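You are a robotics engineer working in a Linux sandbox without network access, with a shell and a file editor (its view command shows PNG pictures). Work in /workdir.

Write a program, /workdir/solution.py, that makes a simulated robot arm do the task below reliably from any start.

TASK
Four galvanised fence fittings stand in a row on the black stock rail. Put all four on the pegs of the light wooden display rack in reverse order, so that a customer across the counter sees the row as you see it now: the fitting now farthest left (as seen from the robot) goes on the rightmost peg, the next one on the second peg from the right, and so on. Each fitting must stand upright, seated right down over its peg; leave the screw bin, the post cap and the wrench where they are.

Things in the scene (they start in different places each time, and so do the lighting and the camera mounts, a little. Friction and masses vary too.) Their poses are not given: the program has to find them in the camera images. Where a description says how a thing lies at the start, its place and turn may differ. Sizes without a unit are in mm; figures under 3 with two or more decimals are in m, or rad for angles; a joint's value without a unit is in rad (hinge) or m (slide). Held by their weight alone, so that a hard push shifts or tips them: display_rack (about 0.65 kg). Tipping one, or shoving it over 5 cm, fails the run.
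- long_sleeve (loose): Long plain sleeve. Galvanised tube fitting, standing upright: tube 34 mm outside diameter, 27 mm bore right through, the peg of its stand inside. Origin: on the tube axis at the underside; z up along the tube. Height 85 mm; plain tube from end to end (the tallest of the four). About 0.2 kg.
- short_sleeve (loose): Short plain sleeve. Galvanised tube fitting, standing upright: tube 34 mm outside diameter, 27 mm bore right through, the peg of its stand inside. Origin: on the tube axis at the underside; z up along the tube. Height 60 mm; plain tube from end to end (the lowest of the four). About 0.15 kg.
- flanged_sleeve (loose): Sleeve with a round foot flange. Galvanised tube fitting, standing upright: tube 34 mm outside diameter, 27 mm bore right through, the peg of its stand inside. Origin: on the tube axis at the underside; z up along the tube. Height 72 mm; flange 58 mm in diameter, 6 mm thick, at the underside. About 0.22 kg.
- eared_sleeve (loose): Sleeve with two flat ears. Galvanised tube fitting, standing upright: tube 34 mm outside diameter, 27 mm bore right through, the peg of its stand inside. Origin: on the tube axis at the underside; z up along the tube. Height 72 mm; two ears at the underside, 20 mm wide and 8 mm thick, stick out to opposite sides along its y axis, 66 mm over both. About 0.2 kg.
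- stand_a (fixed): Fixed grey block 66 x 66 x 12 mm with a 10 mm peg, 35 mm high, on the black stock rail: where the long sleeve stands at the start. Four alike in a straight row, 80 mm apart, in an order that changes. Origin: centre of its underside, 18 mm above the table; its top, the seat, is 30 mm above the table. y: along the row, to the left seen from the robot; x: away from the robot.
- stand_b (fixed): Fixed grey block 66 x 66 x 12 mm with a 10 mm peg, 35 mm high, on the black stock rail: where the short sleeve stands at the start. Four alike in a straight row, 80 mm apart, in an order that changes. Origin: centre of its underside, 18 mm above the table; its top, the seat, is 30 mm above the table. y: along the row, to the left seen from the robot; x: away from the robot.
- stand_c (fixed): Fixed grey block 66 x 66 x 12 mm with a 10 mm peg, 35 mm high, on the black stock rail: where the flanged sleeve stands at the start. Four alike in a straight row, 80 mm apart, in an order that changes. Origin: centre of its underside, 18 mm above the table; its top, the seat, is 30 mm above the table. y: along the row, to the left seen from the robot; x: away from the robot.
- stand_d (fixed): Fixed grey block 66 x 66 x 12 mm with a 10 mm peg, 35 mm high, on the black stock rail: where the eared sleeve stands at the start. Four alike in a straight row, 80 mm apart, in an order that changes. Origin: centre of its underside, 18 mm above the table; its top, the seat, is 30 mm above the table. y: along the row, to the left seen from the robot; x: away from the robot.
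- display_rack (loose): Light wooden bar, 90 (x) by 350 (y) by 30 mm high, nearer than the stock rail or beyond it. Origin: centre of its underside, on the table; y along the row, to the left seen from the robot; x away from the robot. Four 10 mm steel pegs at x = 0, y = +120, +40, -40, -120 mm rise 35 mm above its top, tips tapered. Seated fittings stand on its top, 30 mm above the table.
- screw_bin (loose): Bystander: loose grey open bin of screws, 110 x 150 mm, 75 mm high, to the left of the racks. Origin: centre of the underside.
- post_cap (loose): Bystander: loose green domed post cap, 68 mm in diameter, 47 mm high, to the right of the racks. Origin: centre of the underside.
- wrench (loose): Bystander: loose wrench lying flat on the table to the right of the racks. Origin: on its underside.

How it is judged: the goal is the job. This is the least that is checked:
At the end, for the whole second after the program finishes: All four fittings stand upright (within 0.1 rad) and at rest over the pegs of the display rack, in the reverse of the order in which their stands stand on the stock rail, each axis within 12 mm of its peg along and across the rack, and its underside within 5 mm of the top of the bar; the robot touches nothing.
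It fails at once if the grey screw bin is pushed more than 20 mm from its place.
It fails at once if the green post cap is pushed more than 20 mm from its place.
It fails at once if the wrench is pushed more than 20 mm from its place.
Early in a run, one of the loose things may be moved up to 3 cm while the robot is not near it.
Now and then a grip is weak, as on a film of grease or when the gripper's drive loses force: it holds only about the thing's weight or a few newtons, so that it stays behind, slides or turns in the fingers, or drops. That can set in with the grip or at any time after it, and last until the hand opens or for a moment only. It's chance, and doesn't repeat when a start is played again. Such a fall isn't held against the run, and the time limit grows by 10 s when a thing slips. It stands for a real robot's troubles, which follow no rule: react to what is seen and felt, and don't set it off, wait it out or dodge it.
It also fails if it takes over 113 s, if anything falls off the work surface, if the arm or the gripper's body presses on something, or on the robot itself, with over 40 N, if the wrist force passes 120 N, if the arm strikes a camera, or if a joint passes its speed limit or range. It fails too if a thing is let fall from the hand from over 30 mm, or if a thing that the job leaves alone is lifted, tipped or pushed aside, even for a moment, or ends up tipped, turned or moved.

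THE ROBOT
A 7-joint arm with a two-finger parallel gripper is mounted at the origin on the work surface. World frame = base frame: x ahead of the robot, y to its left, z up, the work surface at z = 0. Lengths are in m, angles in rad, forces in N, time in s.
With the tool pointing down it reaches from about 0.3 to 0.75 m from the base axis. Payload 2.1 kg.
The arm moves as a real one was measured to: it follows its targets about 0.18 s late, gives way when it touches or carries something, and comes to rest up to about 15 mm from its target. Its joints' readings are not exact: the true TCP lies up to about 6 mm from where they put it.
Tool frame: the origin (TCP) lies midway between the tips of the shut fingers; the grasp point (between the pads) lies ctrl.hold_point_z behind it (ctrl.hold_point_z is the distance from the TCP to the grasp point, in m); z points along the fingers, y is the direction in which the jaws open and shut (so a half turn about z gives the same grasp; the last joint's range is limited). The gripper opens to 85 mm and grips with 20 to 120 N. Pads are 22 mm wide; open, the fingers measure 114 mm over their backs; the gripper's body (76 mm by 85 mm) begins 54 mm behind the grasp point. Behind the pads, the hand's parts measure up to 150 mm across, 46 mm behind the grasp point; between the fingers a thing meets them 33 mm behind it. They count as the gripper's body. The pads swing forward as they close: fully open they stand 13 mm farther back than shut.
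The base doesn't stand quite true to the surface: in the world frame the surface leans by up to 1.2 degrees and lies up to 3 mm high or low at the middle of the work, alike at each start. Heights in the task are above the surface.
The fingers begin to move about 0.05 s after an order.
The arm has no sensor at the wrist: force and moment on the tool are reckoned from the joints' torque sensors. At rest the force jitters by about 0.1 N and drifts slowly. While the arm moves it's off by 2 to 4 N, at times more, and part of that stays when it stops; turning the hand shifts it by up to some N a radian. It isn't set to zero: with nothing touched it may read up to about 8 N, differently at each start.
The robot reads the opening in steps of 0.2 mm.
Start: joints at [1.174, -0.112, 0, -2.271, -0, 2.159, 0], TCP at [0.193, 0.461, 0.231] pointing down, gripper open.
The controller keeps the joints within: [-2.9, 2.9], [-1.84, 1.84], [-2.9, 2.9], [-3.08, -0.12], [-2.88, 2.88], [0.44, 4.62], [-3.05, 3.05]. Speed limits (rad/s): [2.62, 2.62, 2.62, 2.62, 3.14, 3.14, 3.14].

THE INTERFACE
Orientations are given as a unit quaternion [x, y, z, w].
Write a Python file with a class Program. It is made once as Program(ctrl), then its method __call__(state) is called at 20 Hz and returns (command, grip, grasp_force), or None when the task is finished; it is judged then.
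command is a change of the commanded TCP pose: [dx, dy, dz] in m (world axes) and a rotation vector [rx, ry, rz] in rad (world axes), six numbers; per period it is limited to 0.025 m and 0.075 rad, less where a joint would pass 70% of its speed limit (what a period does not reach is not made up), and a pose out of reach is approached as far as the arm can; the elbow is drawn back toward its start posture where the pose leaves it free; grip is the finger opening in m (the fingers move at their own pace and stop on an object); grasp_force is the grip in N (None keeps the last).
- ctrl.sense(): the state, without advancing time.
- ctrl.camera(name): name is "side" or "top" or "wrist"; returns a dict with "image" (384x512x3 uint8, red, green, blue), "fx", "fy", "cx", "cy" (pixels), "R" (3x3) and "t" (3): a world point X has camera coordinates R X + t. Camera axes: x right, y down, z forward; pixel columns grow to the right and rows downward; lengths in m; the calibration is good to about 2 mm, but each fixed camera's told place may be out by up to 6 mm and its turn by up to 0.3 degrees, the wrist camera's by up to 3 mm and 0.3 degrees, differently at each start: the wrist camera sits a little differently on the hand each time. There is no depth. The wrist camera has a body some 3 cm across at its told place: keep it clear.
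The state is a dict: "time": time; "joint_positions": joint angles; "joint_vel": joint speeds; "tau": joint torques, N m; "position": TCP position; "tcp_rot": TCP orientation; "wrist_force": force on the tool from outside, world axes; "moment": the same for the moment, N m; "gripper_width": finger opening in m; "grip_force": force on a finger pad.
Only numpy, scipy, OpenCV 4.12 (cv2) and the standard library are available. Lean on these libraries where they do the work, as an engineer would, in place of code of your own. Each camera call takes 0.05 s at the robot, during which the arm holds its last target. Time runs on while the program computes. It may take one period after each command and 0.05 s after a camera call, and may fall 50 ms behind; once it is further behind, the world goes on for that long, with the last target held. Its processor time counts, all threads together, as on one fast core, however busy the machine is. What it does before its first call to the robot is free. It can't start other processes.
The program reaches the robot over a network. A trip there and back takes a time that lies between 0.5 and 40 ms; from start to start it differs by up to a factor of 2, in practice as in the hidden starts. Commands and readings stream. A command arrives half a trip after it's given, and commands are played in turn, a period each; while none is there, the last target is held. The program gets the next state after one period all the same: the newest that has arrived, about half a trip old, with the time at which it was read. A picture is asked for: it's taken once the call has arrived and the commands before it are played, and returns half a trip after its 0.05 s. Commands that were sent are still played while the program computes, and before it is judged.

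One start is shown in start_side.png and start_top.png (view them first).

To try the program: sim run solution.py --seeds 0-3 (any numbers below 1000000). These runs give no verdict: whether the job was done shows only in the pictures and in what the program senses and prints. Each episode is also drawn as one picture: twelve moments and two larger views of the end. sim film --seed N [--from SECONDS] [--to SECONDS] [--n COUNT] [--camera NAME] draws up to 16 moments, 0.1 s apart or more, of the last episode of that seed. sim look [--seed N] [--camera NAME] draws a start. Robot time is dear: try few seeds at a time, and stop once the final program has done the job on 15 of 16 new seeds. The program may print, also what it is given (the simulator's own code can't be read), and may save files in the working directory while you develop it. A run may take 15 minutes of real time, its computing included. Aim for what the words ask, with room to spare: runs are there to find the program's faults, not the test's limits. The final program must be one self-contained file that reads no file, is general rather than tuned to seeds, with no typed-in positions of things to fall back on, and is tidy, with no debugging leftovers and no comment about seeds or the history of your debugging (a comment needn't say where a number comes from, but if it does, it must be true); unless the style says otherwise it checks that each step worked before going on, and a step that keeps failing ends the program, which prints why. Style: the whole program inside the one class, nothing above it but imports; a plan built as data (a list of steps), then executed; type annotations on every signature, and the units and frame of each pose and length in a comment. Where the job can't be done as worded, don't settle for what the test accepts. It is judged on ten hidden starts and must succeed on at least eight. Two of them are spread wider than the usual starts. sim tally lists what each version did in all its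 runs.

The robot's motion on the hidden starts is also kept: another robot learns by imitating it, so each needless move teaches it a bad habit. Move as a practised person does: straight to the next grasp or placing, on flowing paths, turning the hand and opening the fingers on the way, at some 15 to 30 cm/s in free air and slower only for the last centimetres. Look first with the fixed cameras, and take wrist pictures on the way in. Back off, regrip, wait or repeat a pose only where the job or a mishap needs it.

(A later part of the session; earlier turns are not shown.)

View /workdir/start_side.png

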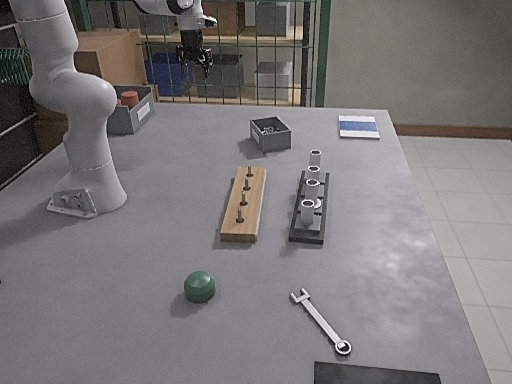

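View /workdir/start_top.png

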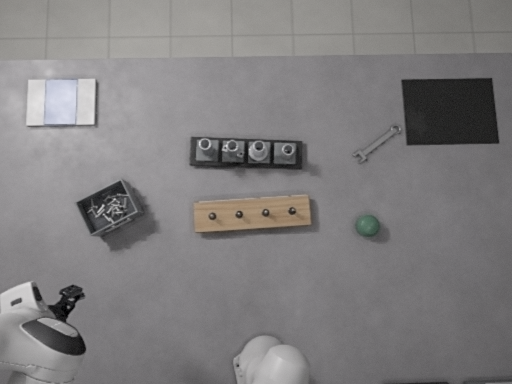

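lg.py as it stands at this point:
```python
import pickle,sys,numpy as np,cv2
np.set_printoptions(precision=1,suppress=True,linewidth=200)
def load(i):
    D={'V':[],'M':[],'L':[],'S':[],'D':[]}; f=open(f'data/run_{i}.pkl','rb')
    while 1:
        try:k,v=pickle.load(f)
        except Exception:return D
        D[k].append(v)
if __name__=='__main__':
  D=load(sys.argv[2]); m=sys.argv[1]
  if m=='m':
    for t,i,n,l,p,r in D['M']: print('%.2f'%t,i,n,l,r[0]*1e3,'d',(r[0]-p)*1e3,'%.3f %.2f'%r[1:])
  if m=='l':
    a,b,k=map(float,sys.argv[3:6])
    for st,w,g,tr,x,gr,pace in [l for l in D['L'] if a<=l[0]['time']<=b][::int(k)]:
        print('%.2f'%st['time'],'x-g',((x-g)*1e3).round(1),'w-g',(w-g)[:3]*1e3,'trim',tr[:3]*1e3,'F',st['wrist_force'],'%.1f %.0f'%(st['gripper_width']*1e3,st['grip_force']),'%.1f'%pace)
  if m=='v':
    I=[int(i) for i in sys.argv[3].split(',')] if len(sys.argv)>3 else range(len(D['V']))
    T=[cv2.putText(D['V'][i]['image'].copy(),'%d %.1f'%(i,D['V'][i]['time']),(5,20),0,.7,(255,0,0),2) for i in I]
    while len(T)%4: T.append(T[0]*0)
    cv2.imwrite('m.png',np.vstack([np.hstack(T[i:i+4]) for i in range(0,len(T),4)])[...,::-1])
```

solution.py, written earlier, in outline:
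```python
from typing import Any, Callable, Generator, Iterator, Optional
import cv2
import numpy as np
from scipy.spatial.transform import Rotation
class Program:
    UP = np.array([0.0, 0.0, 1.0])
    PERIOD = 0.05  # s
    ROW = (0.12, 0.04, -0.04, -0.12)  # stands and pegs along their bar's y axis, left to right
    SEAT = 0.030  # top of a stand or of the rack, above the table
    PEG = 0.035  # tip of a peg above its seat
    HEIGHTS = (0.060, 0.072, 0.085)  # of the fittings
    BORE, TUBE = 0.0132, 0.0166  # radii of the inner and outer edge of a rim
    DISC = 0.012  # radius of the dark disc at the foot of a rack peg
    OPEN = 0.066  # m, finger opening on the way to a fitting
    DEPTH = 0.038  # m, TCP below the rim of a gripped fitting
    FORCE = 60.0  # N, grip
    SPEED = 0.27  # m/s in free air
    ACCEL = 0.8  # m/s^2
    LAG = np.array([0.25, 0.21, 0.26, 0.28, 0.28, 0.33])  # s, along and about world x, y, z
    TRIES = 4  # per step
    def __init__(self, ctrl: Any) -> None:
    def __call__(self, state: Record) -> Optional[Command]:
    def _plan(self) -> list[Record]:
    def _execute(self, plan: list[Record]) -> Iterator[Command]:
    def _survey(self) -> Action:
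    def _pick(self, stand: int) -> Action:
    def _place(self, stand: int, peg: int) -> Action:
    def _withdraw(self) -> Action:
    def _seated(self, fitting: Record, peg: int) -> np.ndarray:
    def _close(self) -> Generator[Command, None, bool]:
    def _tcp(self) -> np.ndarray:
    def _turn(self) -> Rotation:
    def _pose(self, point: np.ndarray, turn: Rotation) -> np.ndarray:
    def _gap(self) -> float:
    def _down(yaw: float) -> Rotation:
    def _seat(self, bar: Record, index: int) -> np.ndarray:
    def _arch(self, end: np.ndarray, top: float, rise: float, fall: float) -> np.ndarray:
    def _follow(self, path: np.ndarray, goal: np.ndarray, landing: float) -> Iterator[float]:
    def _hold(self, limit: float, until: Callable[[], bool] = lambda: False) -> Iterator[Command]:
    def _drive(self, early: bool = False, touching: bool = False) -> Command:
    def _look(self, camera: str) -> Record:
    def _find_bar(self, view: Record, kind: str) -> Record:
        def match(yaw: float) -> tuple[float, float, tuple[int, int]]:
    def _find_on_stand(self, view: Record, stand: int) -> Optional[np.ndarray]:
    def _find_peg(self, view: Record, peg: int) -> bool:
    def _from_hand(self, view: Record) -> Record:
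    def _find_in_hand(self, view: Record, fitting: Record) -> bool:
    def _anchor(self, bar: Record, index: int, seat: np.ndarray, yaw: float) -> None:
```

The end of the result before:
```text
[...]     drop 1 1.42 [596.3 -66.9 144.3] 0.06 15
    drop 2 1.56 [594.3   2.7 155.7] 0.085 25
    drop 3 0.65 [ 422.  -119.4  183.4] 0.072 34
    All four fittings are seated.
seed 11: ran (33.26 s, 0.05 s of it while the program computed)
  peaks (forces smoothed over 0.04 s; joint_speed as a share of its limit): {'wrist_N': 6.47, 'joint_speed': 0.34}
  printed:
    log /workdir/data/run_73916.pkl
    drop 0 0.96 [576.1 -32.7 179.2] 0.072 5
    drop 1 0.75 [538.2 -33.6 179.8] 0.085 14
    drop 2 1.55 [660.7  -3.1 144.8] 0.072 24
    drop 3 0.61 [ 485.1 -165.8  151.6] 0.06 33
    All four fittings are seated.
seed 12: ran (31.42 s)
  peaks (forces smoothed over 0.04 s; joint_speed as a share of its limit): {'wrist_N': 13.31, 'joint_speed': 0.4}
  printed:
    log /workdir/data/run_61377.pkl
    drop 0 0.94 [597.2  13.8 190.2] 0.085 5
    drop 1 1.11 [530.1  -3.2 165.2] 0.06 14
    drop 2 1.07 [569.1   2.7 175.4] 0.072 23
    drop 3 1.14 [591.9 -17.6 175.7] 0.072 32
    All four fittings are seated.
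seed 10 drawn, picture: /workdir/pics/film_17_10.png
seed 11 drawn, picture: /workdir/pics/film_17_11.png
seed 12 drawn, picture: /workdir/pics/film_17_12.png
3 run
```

```bash
cd /workdir; python3 - <<'E'
from lg import *
for n,i in enumerate(('580135','73916','61377')):
    D=load(i);T=[]
    for d in D['D']:
        k=d[0];T.append(np.hstack([D['V'][k+j]['image'] for j in range(3)]+[cv2.resize(D['V'][k+4]['image'][140:284,170:362],(512,384),interpolation=cv2.INTER_CUBIC)]))
    cv2.imwrite(f'd{n}.png',np.vstack(T)[...,::-1])
E
```

View /workdir/d0.png

View /workdir/d1.png

View /workdir/d2.png

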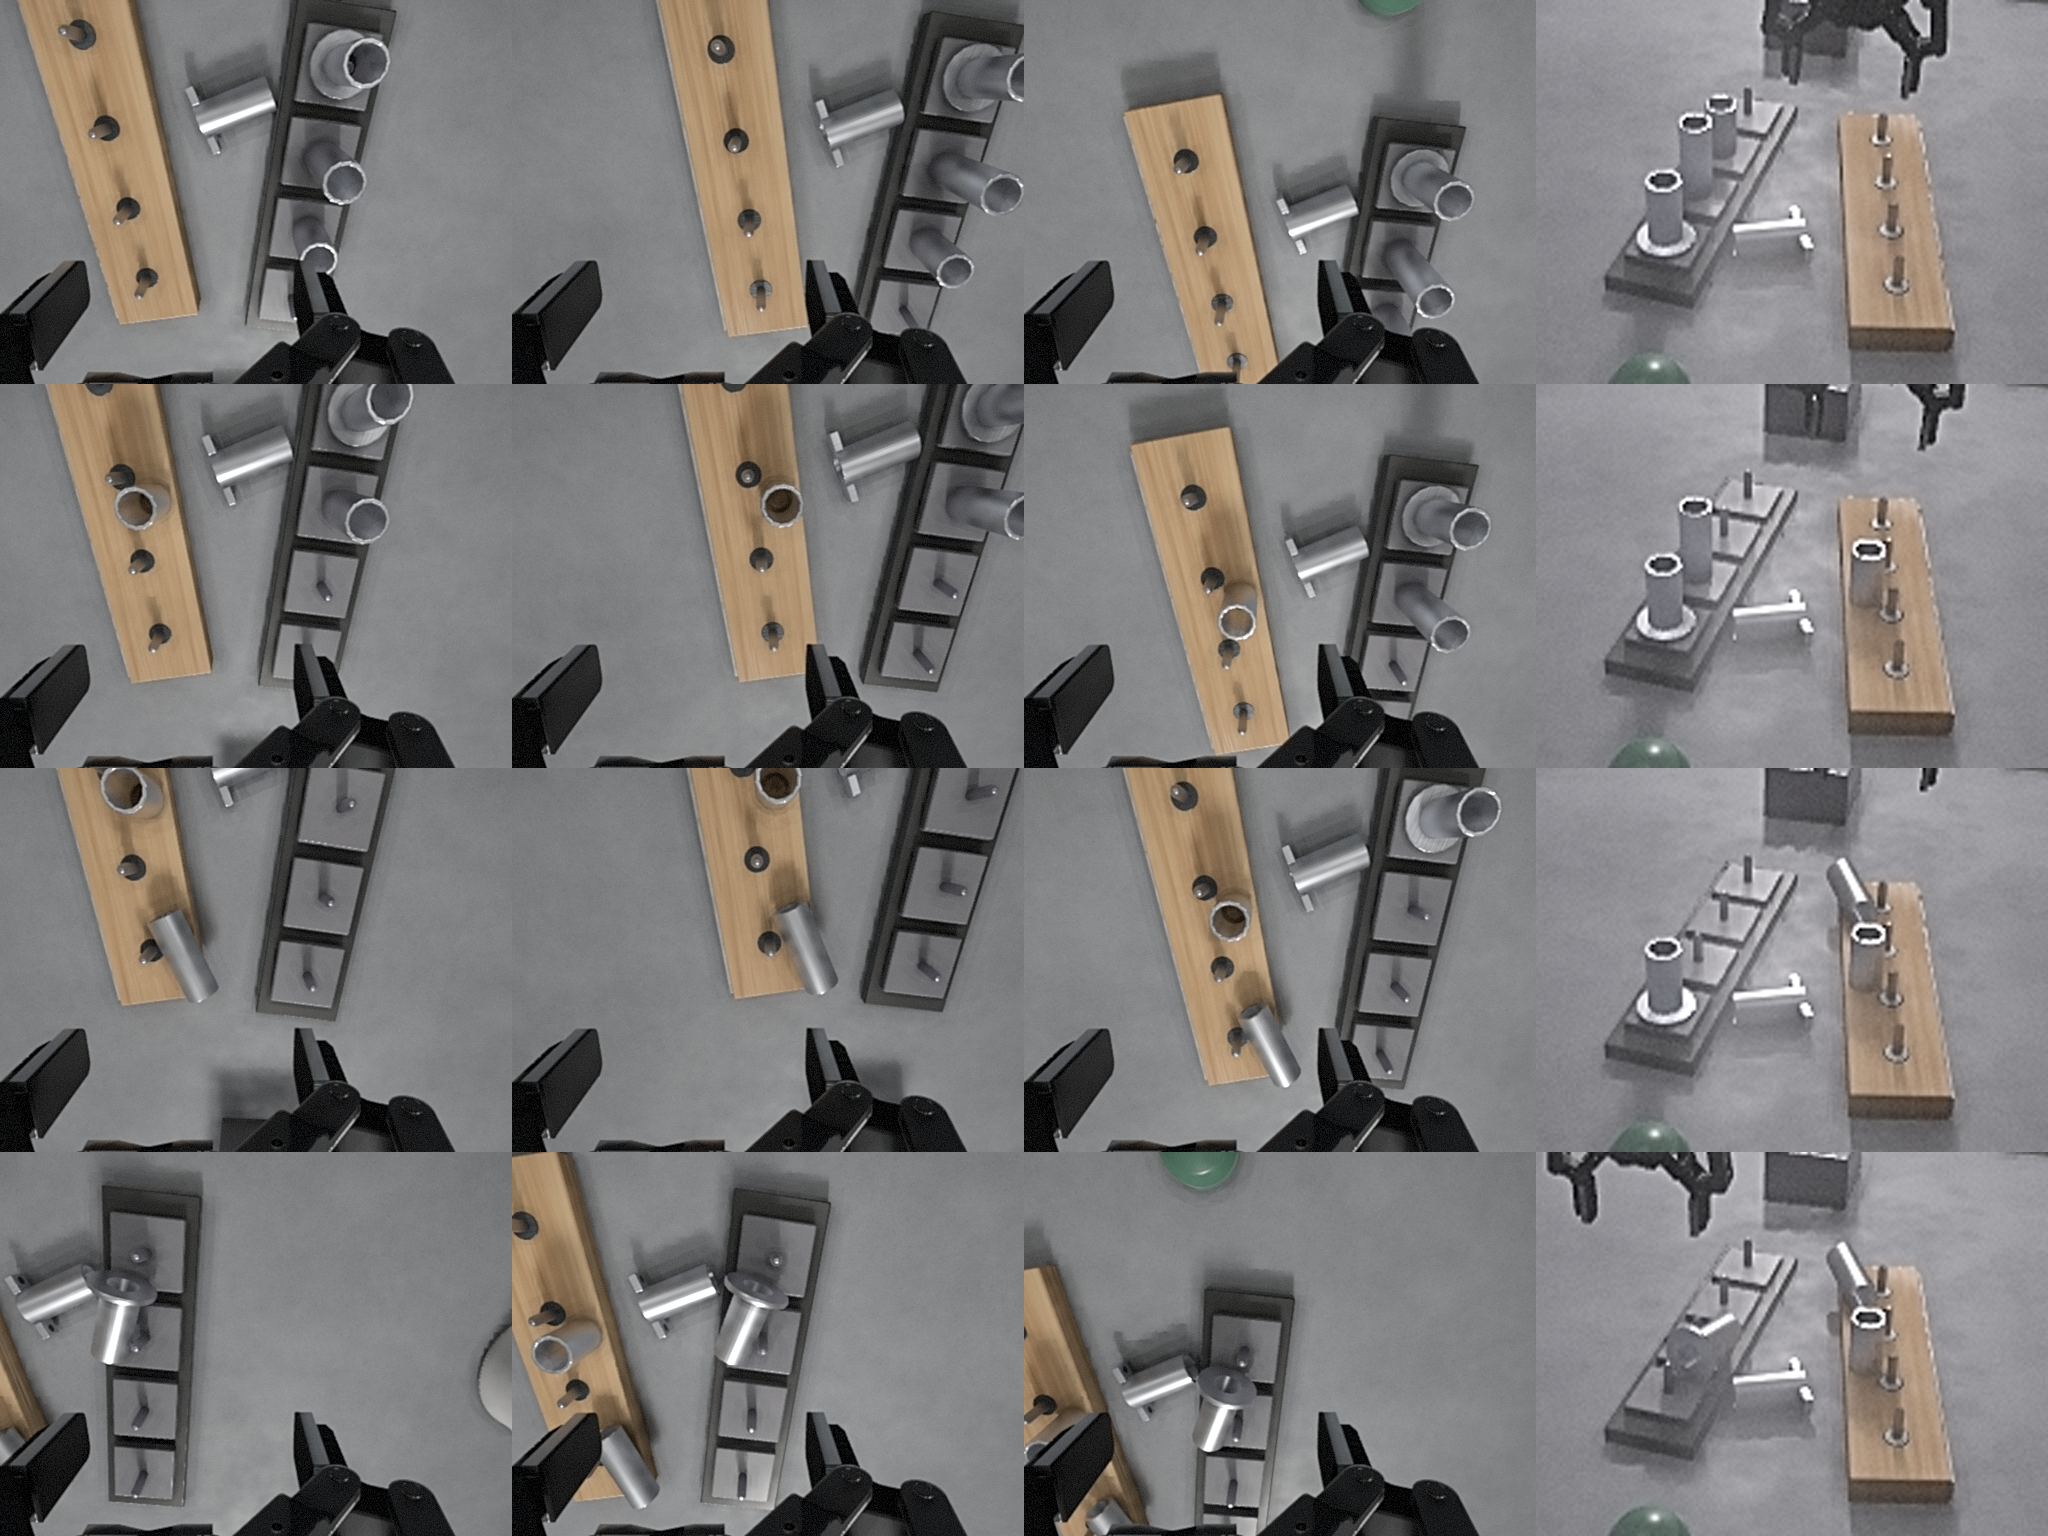

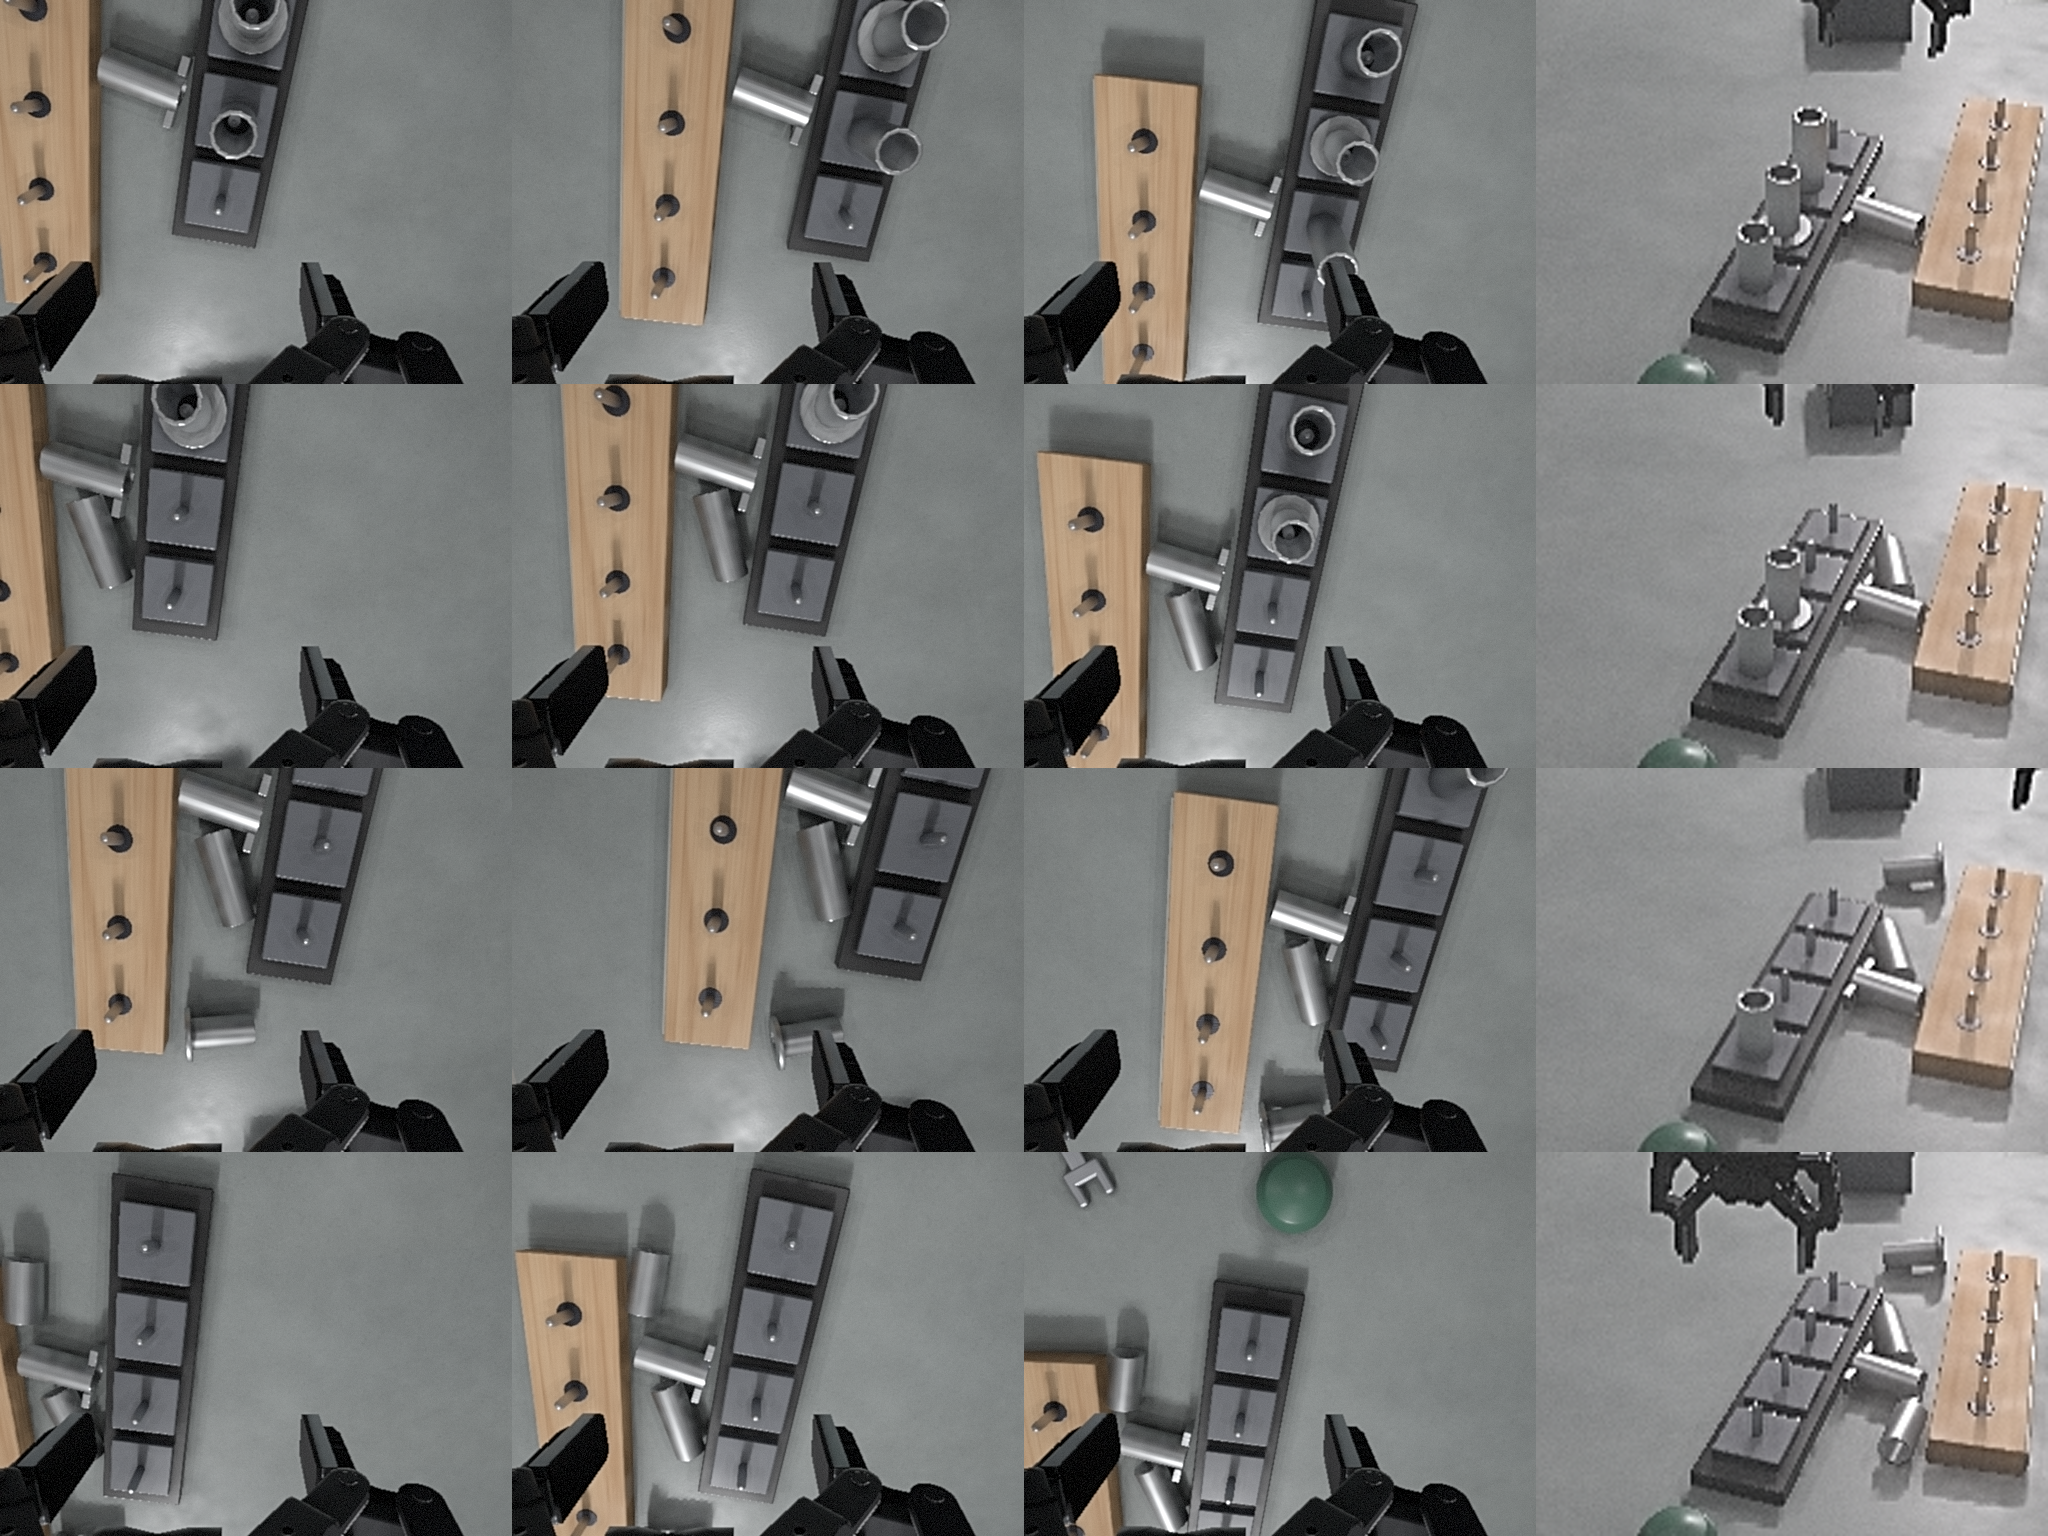

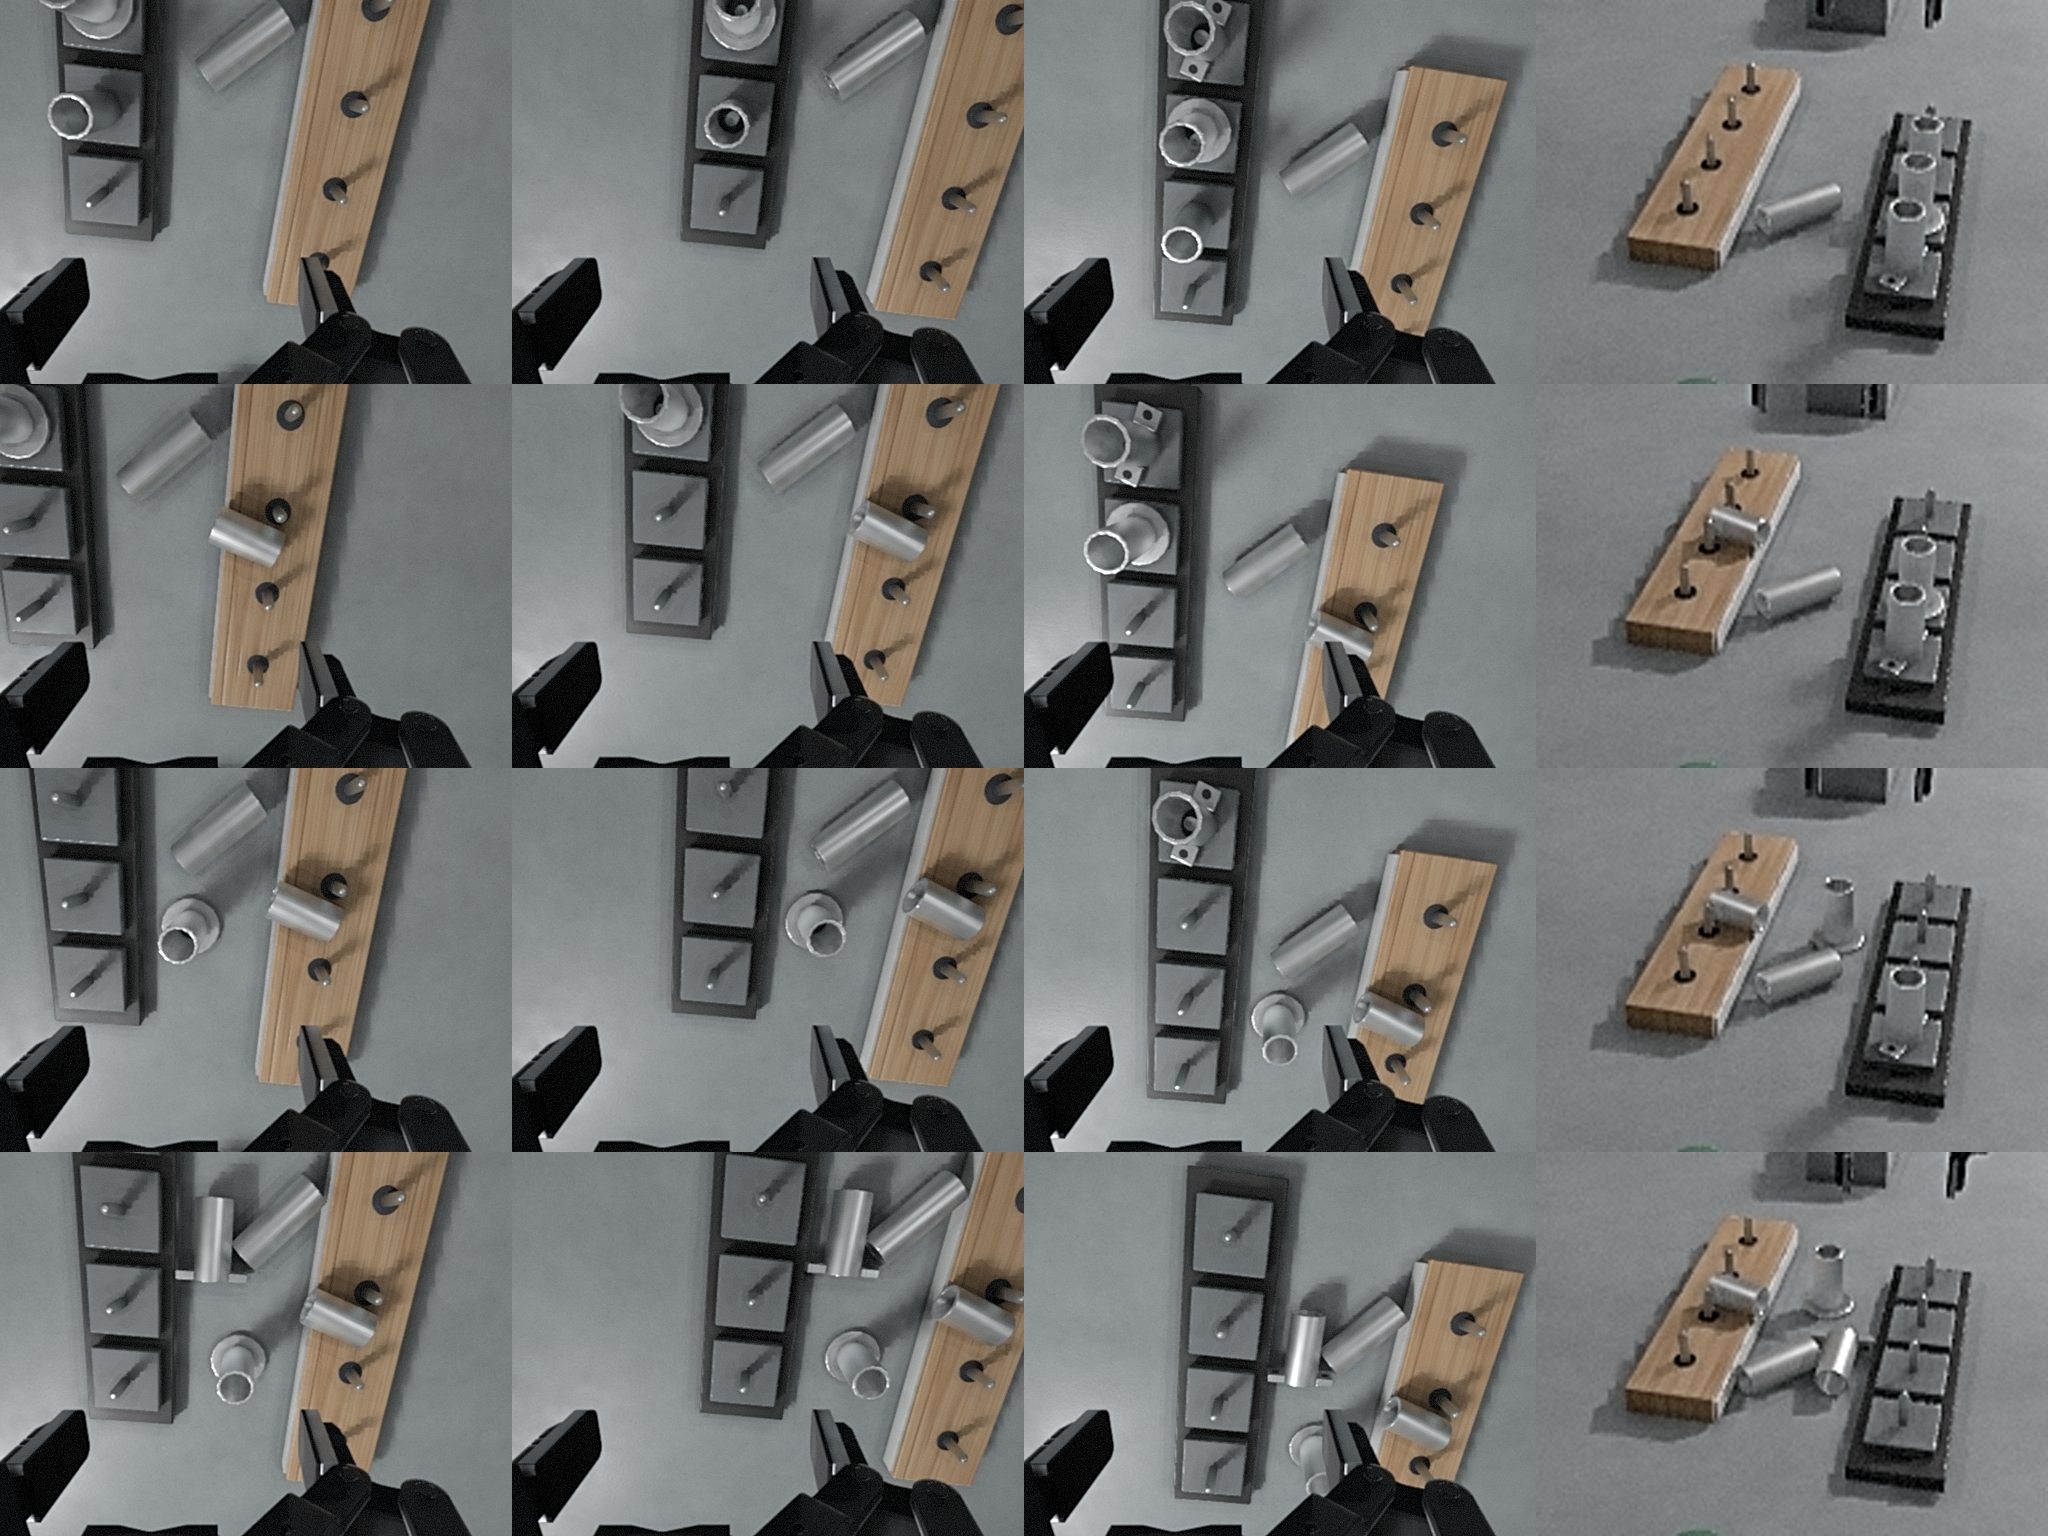

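```bash
cd /workdir; cat > proto2.py <<'E'
from lg import *
import time
from solution import Program as P
from scipy.spatial.transform import Rotation
cv2.setNumThreads(1)
class C:
    def camera(s,n): return s.v
p=P.__new__(P); p.ctrl=C()
def look(v):
    p.ctrl.v=v; v=p._look('w'); im=cv2.GaussianBlur(v['image'].astype('f4'),(0,0),1.5); grey=im.mean(2)
    wood=np.clip(((im[...,0]-im[...,2])/(grey+10)-.15)/.2,0,1); dark=np.clip((.75-grey/np.median(grey))/.25,0,1)
    v['other']=np.maximum(wood,dark); v['soft']=cv2.GaussianBlur(v['edges'],(0,0),1.5); return v
def model(L):
    r=.0168
    sides=np.array([[(0,k*r,z),(0,0,1)] for k in(-1,1) for z in np.linspace(-.42,.42,8)*L])
    near=P._circle(r,14); near[:,0,2]=L/2
    far=P._circle(r,14); far=far[far[:,0,0]>0]; far[:,0,2]=-L/2
    bore=P._circle(.0133,6); bore[:,0,2]=L/2
    body=np.array([(r*.85,k*r*.5,z) for k in(-1,1) for z in np.linspace(-.35,.35,3)*L])
    return np.concatenate([sides,near,far,bore]).astype('f4'),body.astype('f4')
def tube(v,T,L,key,draw=None):
    o,body=model(L)
    c,a=T[:,:3],T[:,3:]; e=v['eye']-c
    a=a*np.sign((a*e).sum(1,keepdims=True)); y=np.cross(a,e); y/=np.linalg.norm(y,axis=1,keepdims=True)+1e-9
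    B=(np.stack([np.cross(y,a),y,a,-e],1)@(v['K']@v['R']).T).astype('f4').transpose(2,0,1).copy()
    pts=np.c_[np.r_[o[:,0],body],np.ones(len(o)+len(body),'f4')]
    u,w,d=B@pts.T; u/=d; w/=d; n=len(o)
    du,dw,dd=B[...,:3]@o[:,1].T; du-=u[:,:n]*dd; dw-=w[:,:n]*dd
    if draw is not None:
        for x,yy in zip(u[0,:n],w[0,:n]): cv2.circle(draw,(int(round(x)),int(round(yy))),1,(255,0,0),-1)
    F=cv2.remap(v[key],u[:,:n],w[:,:n],cv2.INTER_LINEAR)
    s=(F[...,0]*(du*du-dw*dw)+F[...,1]*2*du*dw)/(du*du+dw*dw+1e-9)
    parts=np.add.reduceat(s,[0,8,16,30,37],axis=1)/np.array([8,8,14,7,6],'f4')
    return .6*s.mean(1)+.4*parts[:,:4].min(1)-.3*cv2.remap(v['other'],u[:,n:],w[:,n:],cv2.INTER_NEAREST).mean(1)*(1-np.abs(a[:,2]))
def search(V,at,L,known):
    rng=np.random.default_rng(0)
    def sc(T,key):
        s=np.concatenate([np.mean([np.maximum(tube(v,t,L,key),0) for v in V],0) for t in np.array_split(T,len(T)//4000+1)])
        for k in known: s[np.linalg.norm(T[:,:2]-k[:2],axis=1)<.028]=0
        return s
    xy=np.mgrid[-30:31,-30:31].reshape(2,-1).T*.005; xy=xy[np.hypot(*xy.T)<.155]+at[:2]
    ways=[(z,np.cos(a),np.sin(a),0) for z in(.02,.035,.05) for a in np.arange(14)*np.pi/14]+[(z+L/2,0,0,1) for z in(0,.015,.03)]
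    T=np.c_[np.repeat(xy,len(ways),0),np.tile(ways,(len(xy),1))]
    s=sc(T,'soft')
    for keep,kids,sg,key in[(400,30,.004,'soft'),(200,40,.003,'soft'),(100,40,.002,'edges'),(50,60,.002,'edges'),(20,100,.001,'edges'),(10,100,.0005,'edges')]:
        T=T[np.argsort(-s)[:keep]]
        for _ in range(2):
            N=rng.normal(size=(keep,kids,6))*sg*[1,1,2,30,30,50]; N[:,0]=0; K=T[:,None]+N; K[...,3:]/=np.linalg.norm(K[...,3:],axis=2,keepdims=True)
            S=sc(K.reshape(-1,6),key).reshape(keep,kids); T=K[np.arange(keep),S.argmax(1)]; s=S.max(1)
    i=s.argmax(); return T[i],s[i]
if __name__=='__main__':
  rows=[];res=[]
  for i in('580135','73916','61377'):
    D=load(i);prev=[]
    for k,at,n,L,rack,rail in D['D']:
        V=[look(D['V'][k+j]) for j in range(3)]; t=time.time(); known=prev+[p._seat(rail,j) for j in range(n+1,4)]
        T,s=search(V,at,L,known); t=time.time()-t; T2,s2=search(V,at,L,known+[T]); prev.append(T); res.append((i,k,T,L))
        print(i,n,T[:3]*1e3,(T[3:]*100).round(),round(s,2),'next',round(s2,2),round(t,1),'from drop',(T[:2]-at[:2])*1e3)
        R=[]
        for v in V:
            im=v['image'].copy(); tube(v,T[None],L,'edges',im); q=v['K']@(v['R']@T[:3]+v['t']); R.append(cv2.resize(cv2.getRectSubPix(im,(150,150),tuple(np.clip(q[:2]/q[2],0,[511,383]))),None,fx=2,fy=2))
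        rows.append(np.hstack(R))
  pickle.dump(res,open('data/tubes.pkl','wb'))
  cv2.imwrite('m.png',np.hstack([np.vstack(rows[:6]),np.vstack(rows[6:])])[...,::-1])
E
OMP_NUM_THREADS=1 OPENBLAS_NUM_THREADS=1 python3 proto2.py
python3 - <<'E'
from lg import *
for i in '395447 840815 534158 828604 386602 613803'.split():
    L=load(i)['L']; g=np.array([l[5] for l in L]); o=[]
    for k in np.where(g[1:]!=g[:-1])[0]:
        x=L[k][4][:2]; r=np.linalg.norm(x); e=L[k][3][:2]+L[k][1][:2]-x; o.append('%.2f:%.1f,%.1f,z%.1f'%(r,e@x/r*1e3,(x[0]*e[1]-x[1]*e[0])/r*1e3,L[k][3][2]*1e3))
    print(*o)
E
```

View /workdir/m.png

```text
580135 0 [ 513.6 -118.3   19. ] [94. 35.  2.] 0.42 next 0.26 0.6 from drop [-62.5 -14.4]
580135 1 [602.6 -72.6  49.4] [  3.   1. 100.] 0.45 next 0.4 0.6 from drop [ 6.3 -5.7]
580135 2 [471.7  61.8  58.7] [ 13. -18.  98.] 0.32 next 0.32 0.6 from drop [-122.6   59.1]
580135 3 [419.7  21.8  13.8] [  7.  84. -54.] 0.33 next 0.32 0.6 from drop [ -2.3 141.1]
73916 0 [591.5 -71.   22.6] [-95.  29.  11.] 0.4 next 0.36 0.6 from drop [ 15.4 -38.3]
73916 1 [597.1  -7.7  16.8] [-20.  98.   1.] 0.34 next 0.32 0.6 from drop [59.  25.9]
73916 2 [524.7 -41.7   3.6] [ 21.  96. -18.] 0.36 next 0.37 0.7 from drop [-135.9  -38.6]
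73916 3 [494.9 -22.5   4.7] [11. 87. 47.] 0.43 next 0.41 0.7 from drop [  9.8 143.2]
61377 0 [530.  -56.1  20.7] [ 82.  54. -19.] 0.32 next 0.3 0.6 from drop [-67.2 -69.9]
61377 1 [629.1  46.4  82.5] [-15. -30.  94.] 0.35 next 0.34 0.6 from drop [99.  49.5]
61377 2 [565.6  32.5  43. ] [ -0.  -1. 100.] 0.41 next 0.35 0.7 from drop [-3.5 29.7]
61377 3 [569.2 -55.8  24.8] [ 8. 98. 17.] 0.35 next 0.33 0.6 from drop [-22.6 -38.2]
0.47:9.4,-2.7,z-0.2 0.65:-1.8,-2.9,z4.6 0.44:3.8,0.2,z2.0 0.65:-1.1,1.1,z4.0 0.44:4.4,-1.4,z1.5 0.67:0.8,-2.9,z4.5 0.44:4.2,-1.3,z2.2 0.69:0.5,1.2,z3.6
0.71:11.5,-1.3,z-0.1 0.52:-1.6,1.5,z4.7 0.70:10.7,-1.8,z2.8 0.52:1.0,1.4,z2.5 0.70:10.7,-6.5,z2.1 0.54:-1.1,3.2,z1.6 0.70:9.6,0.5,z1.7 0.56:0.3,-2.6,z3.3
0.51:9.8,-0.7,z0.0 0.64:-0.2,-3.8,z3.8 0.47:4.7,-1.5,z2.2 0.65:-0.4,2.1,z3.9 0.44:6.5,3.1,z2.0 0.66:-0.6,-4.3,z2.2 0.42:1.7,1.6,z0.9 0.69:0.5,-1.9,z4.7
0.64:11.2,0.1,z-0.3 0.44:1.7,-0.7,z1.6 0.63:11.0,-2.4,z1.3 0.43:0.7,0.3,z1.2 0.64:12.1,1.8,z0.9 0.44:1.5,-1.3,z1.5 0.65:10.5,-1.3,z0.7 0.46:-0.3,-0.9,z1.3
0.51:8.9,-1.5,z0.2 0.69:-0.7,-3.0,z4.1 0.48:4.1,-2.3,z1.8 0.71:-3.5,2.2,z3.1 0.47:7.2,-0.4,z1.1 0.72:1.0,-3.2,z2.0 0.46:6.9,1.7,z0.3 0.75:5.0,1.6,z3.4
0.72:11.0,0.5,z0.0 0.50:1.5,0.4,z0.9 0.69:10.9,-3.8,z1.1 0.49:0.1,2.0,z2.3 0.67:9.4,5.5,z2.1 0.49:-0.2,-2.6,z2.3 0.67:9.3,-0.5,z2.1 0.51:-0.6,-1.6,z3.4
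```

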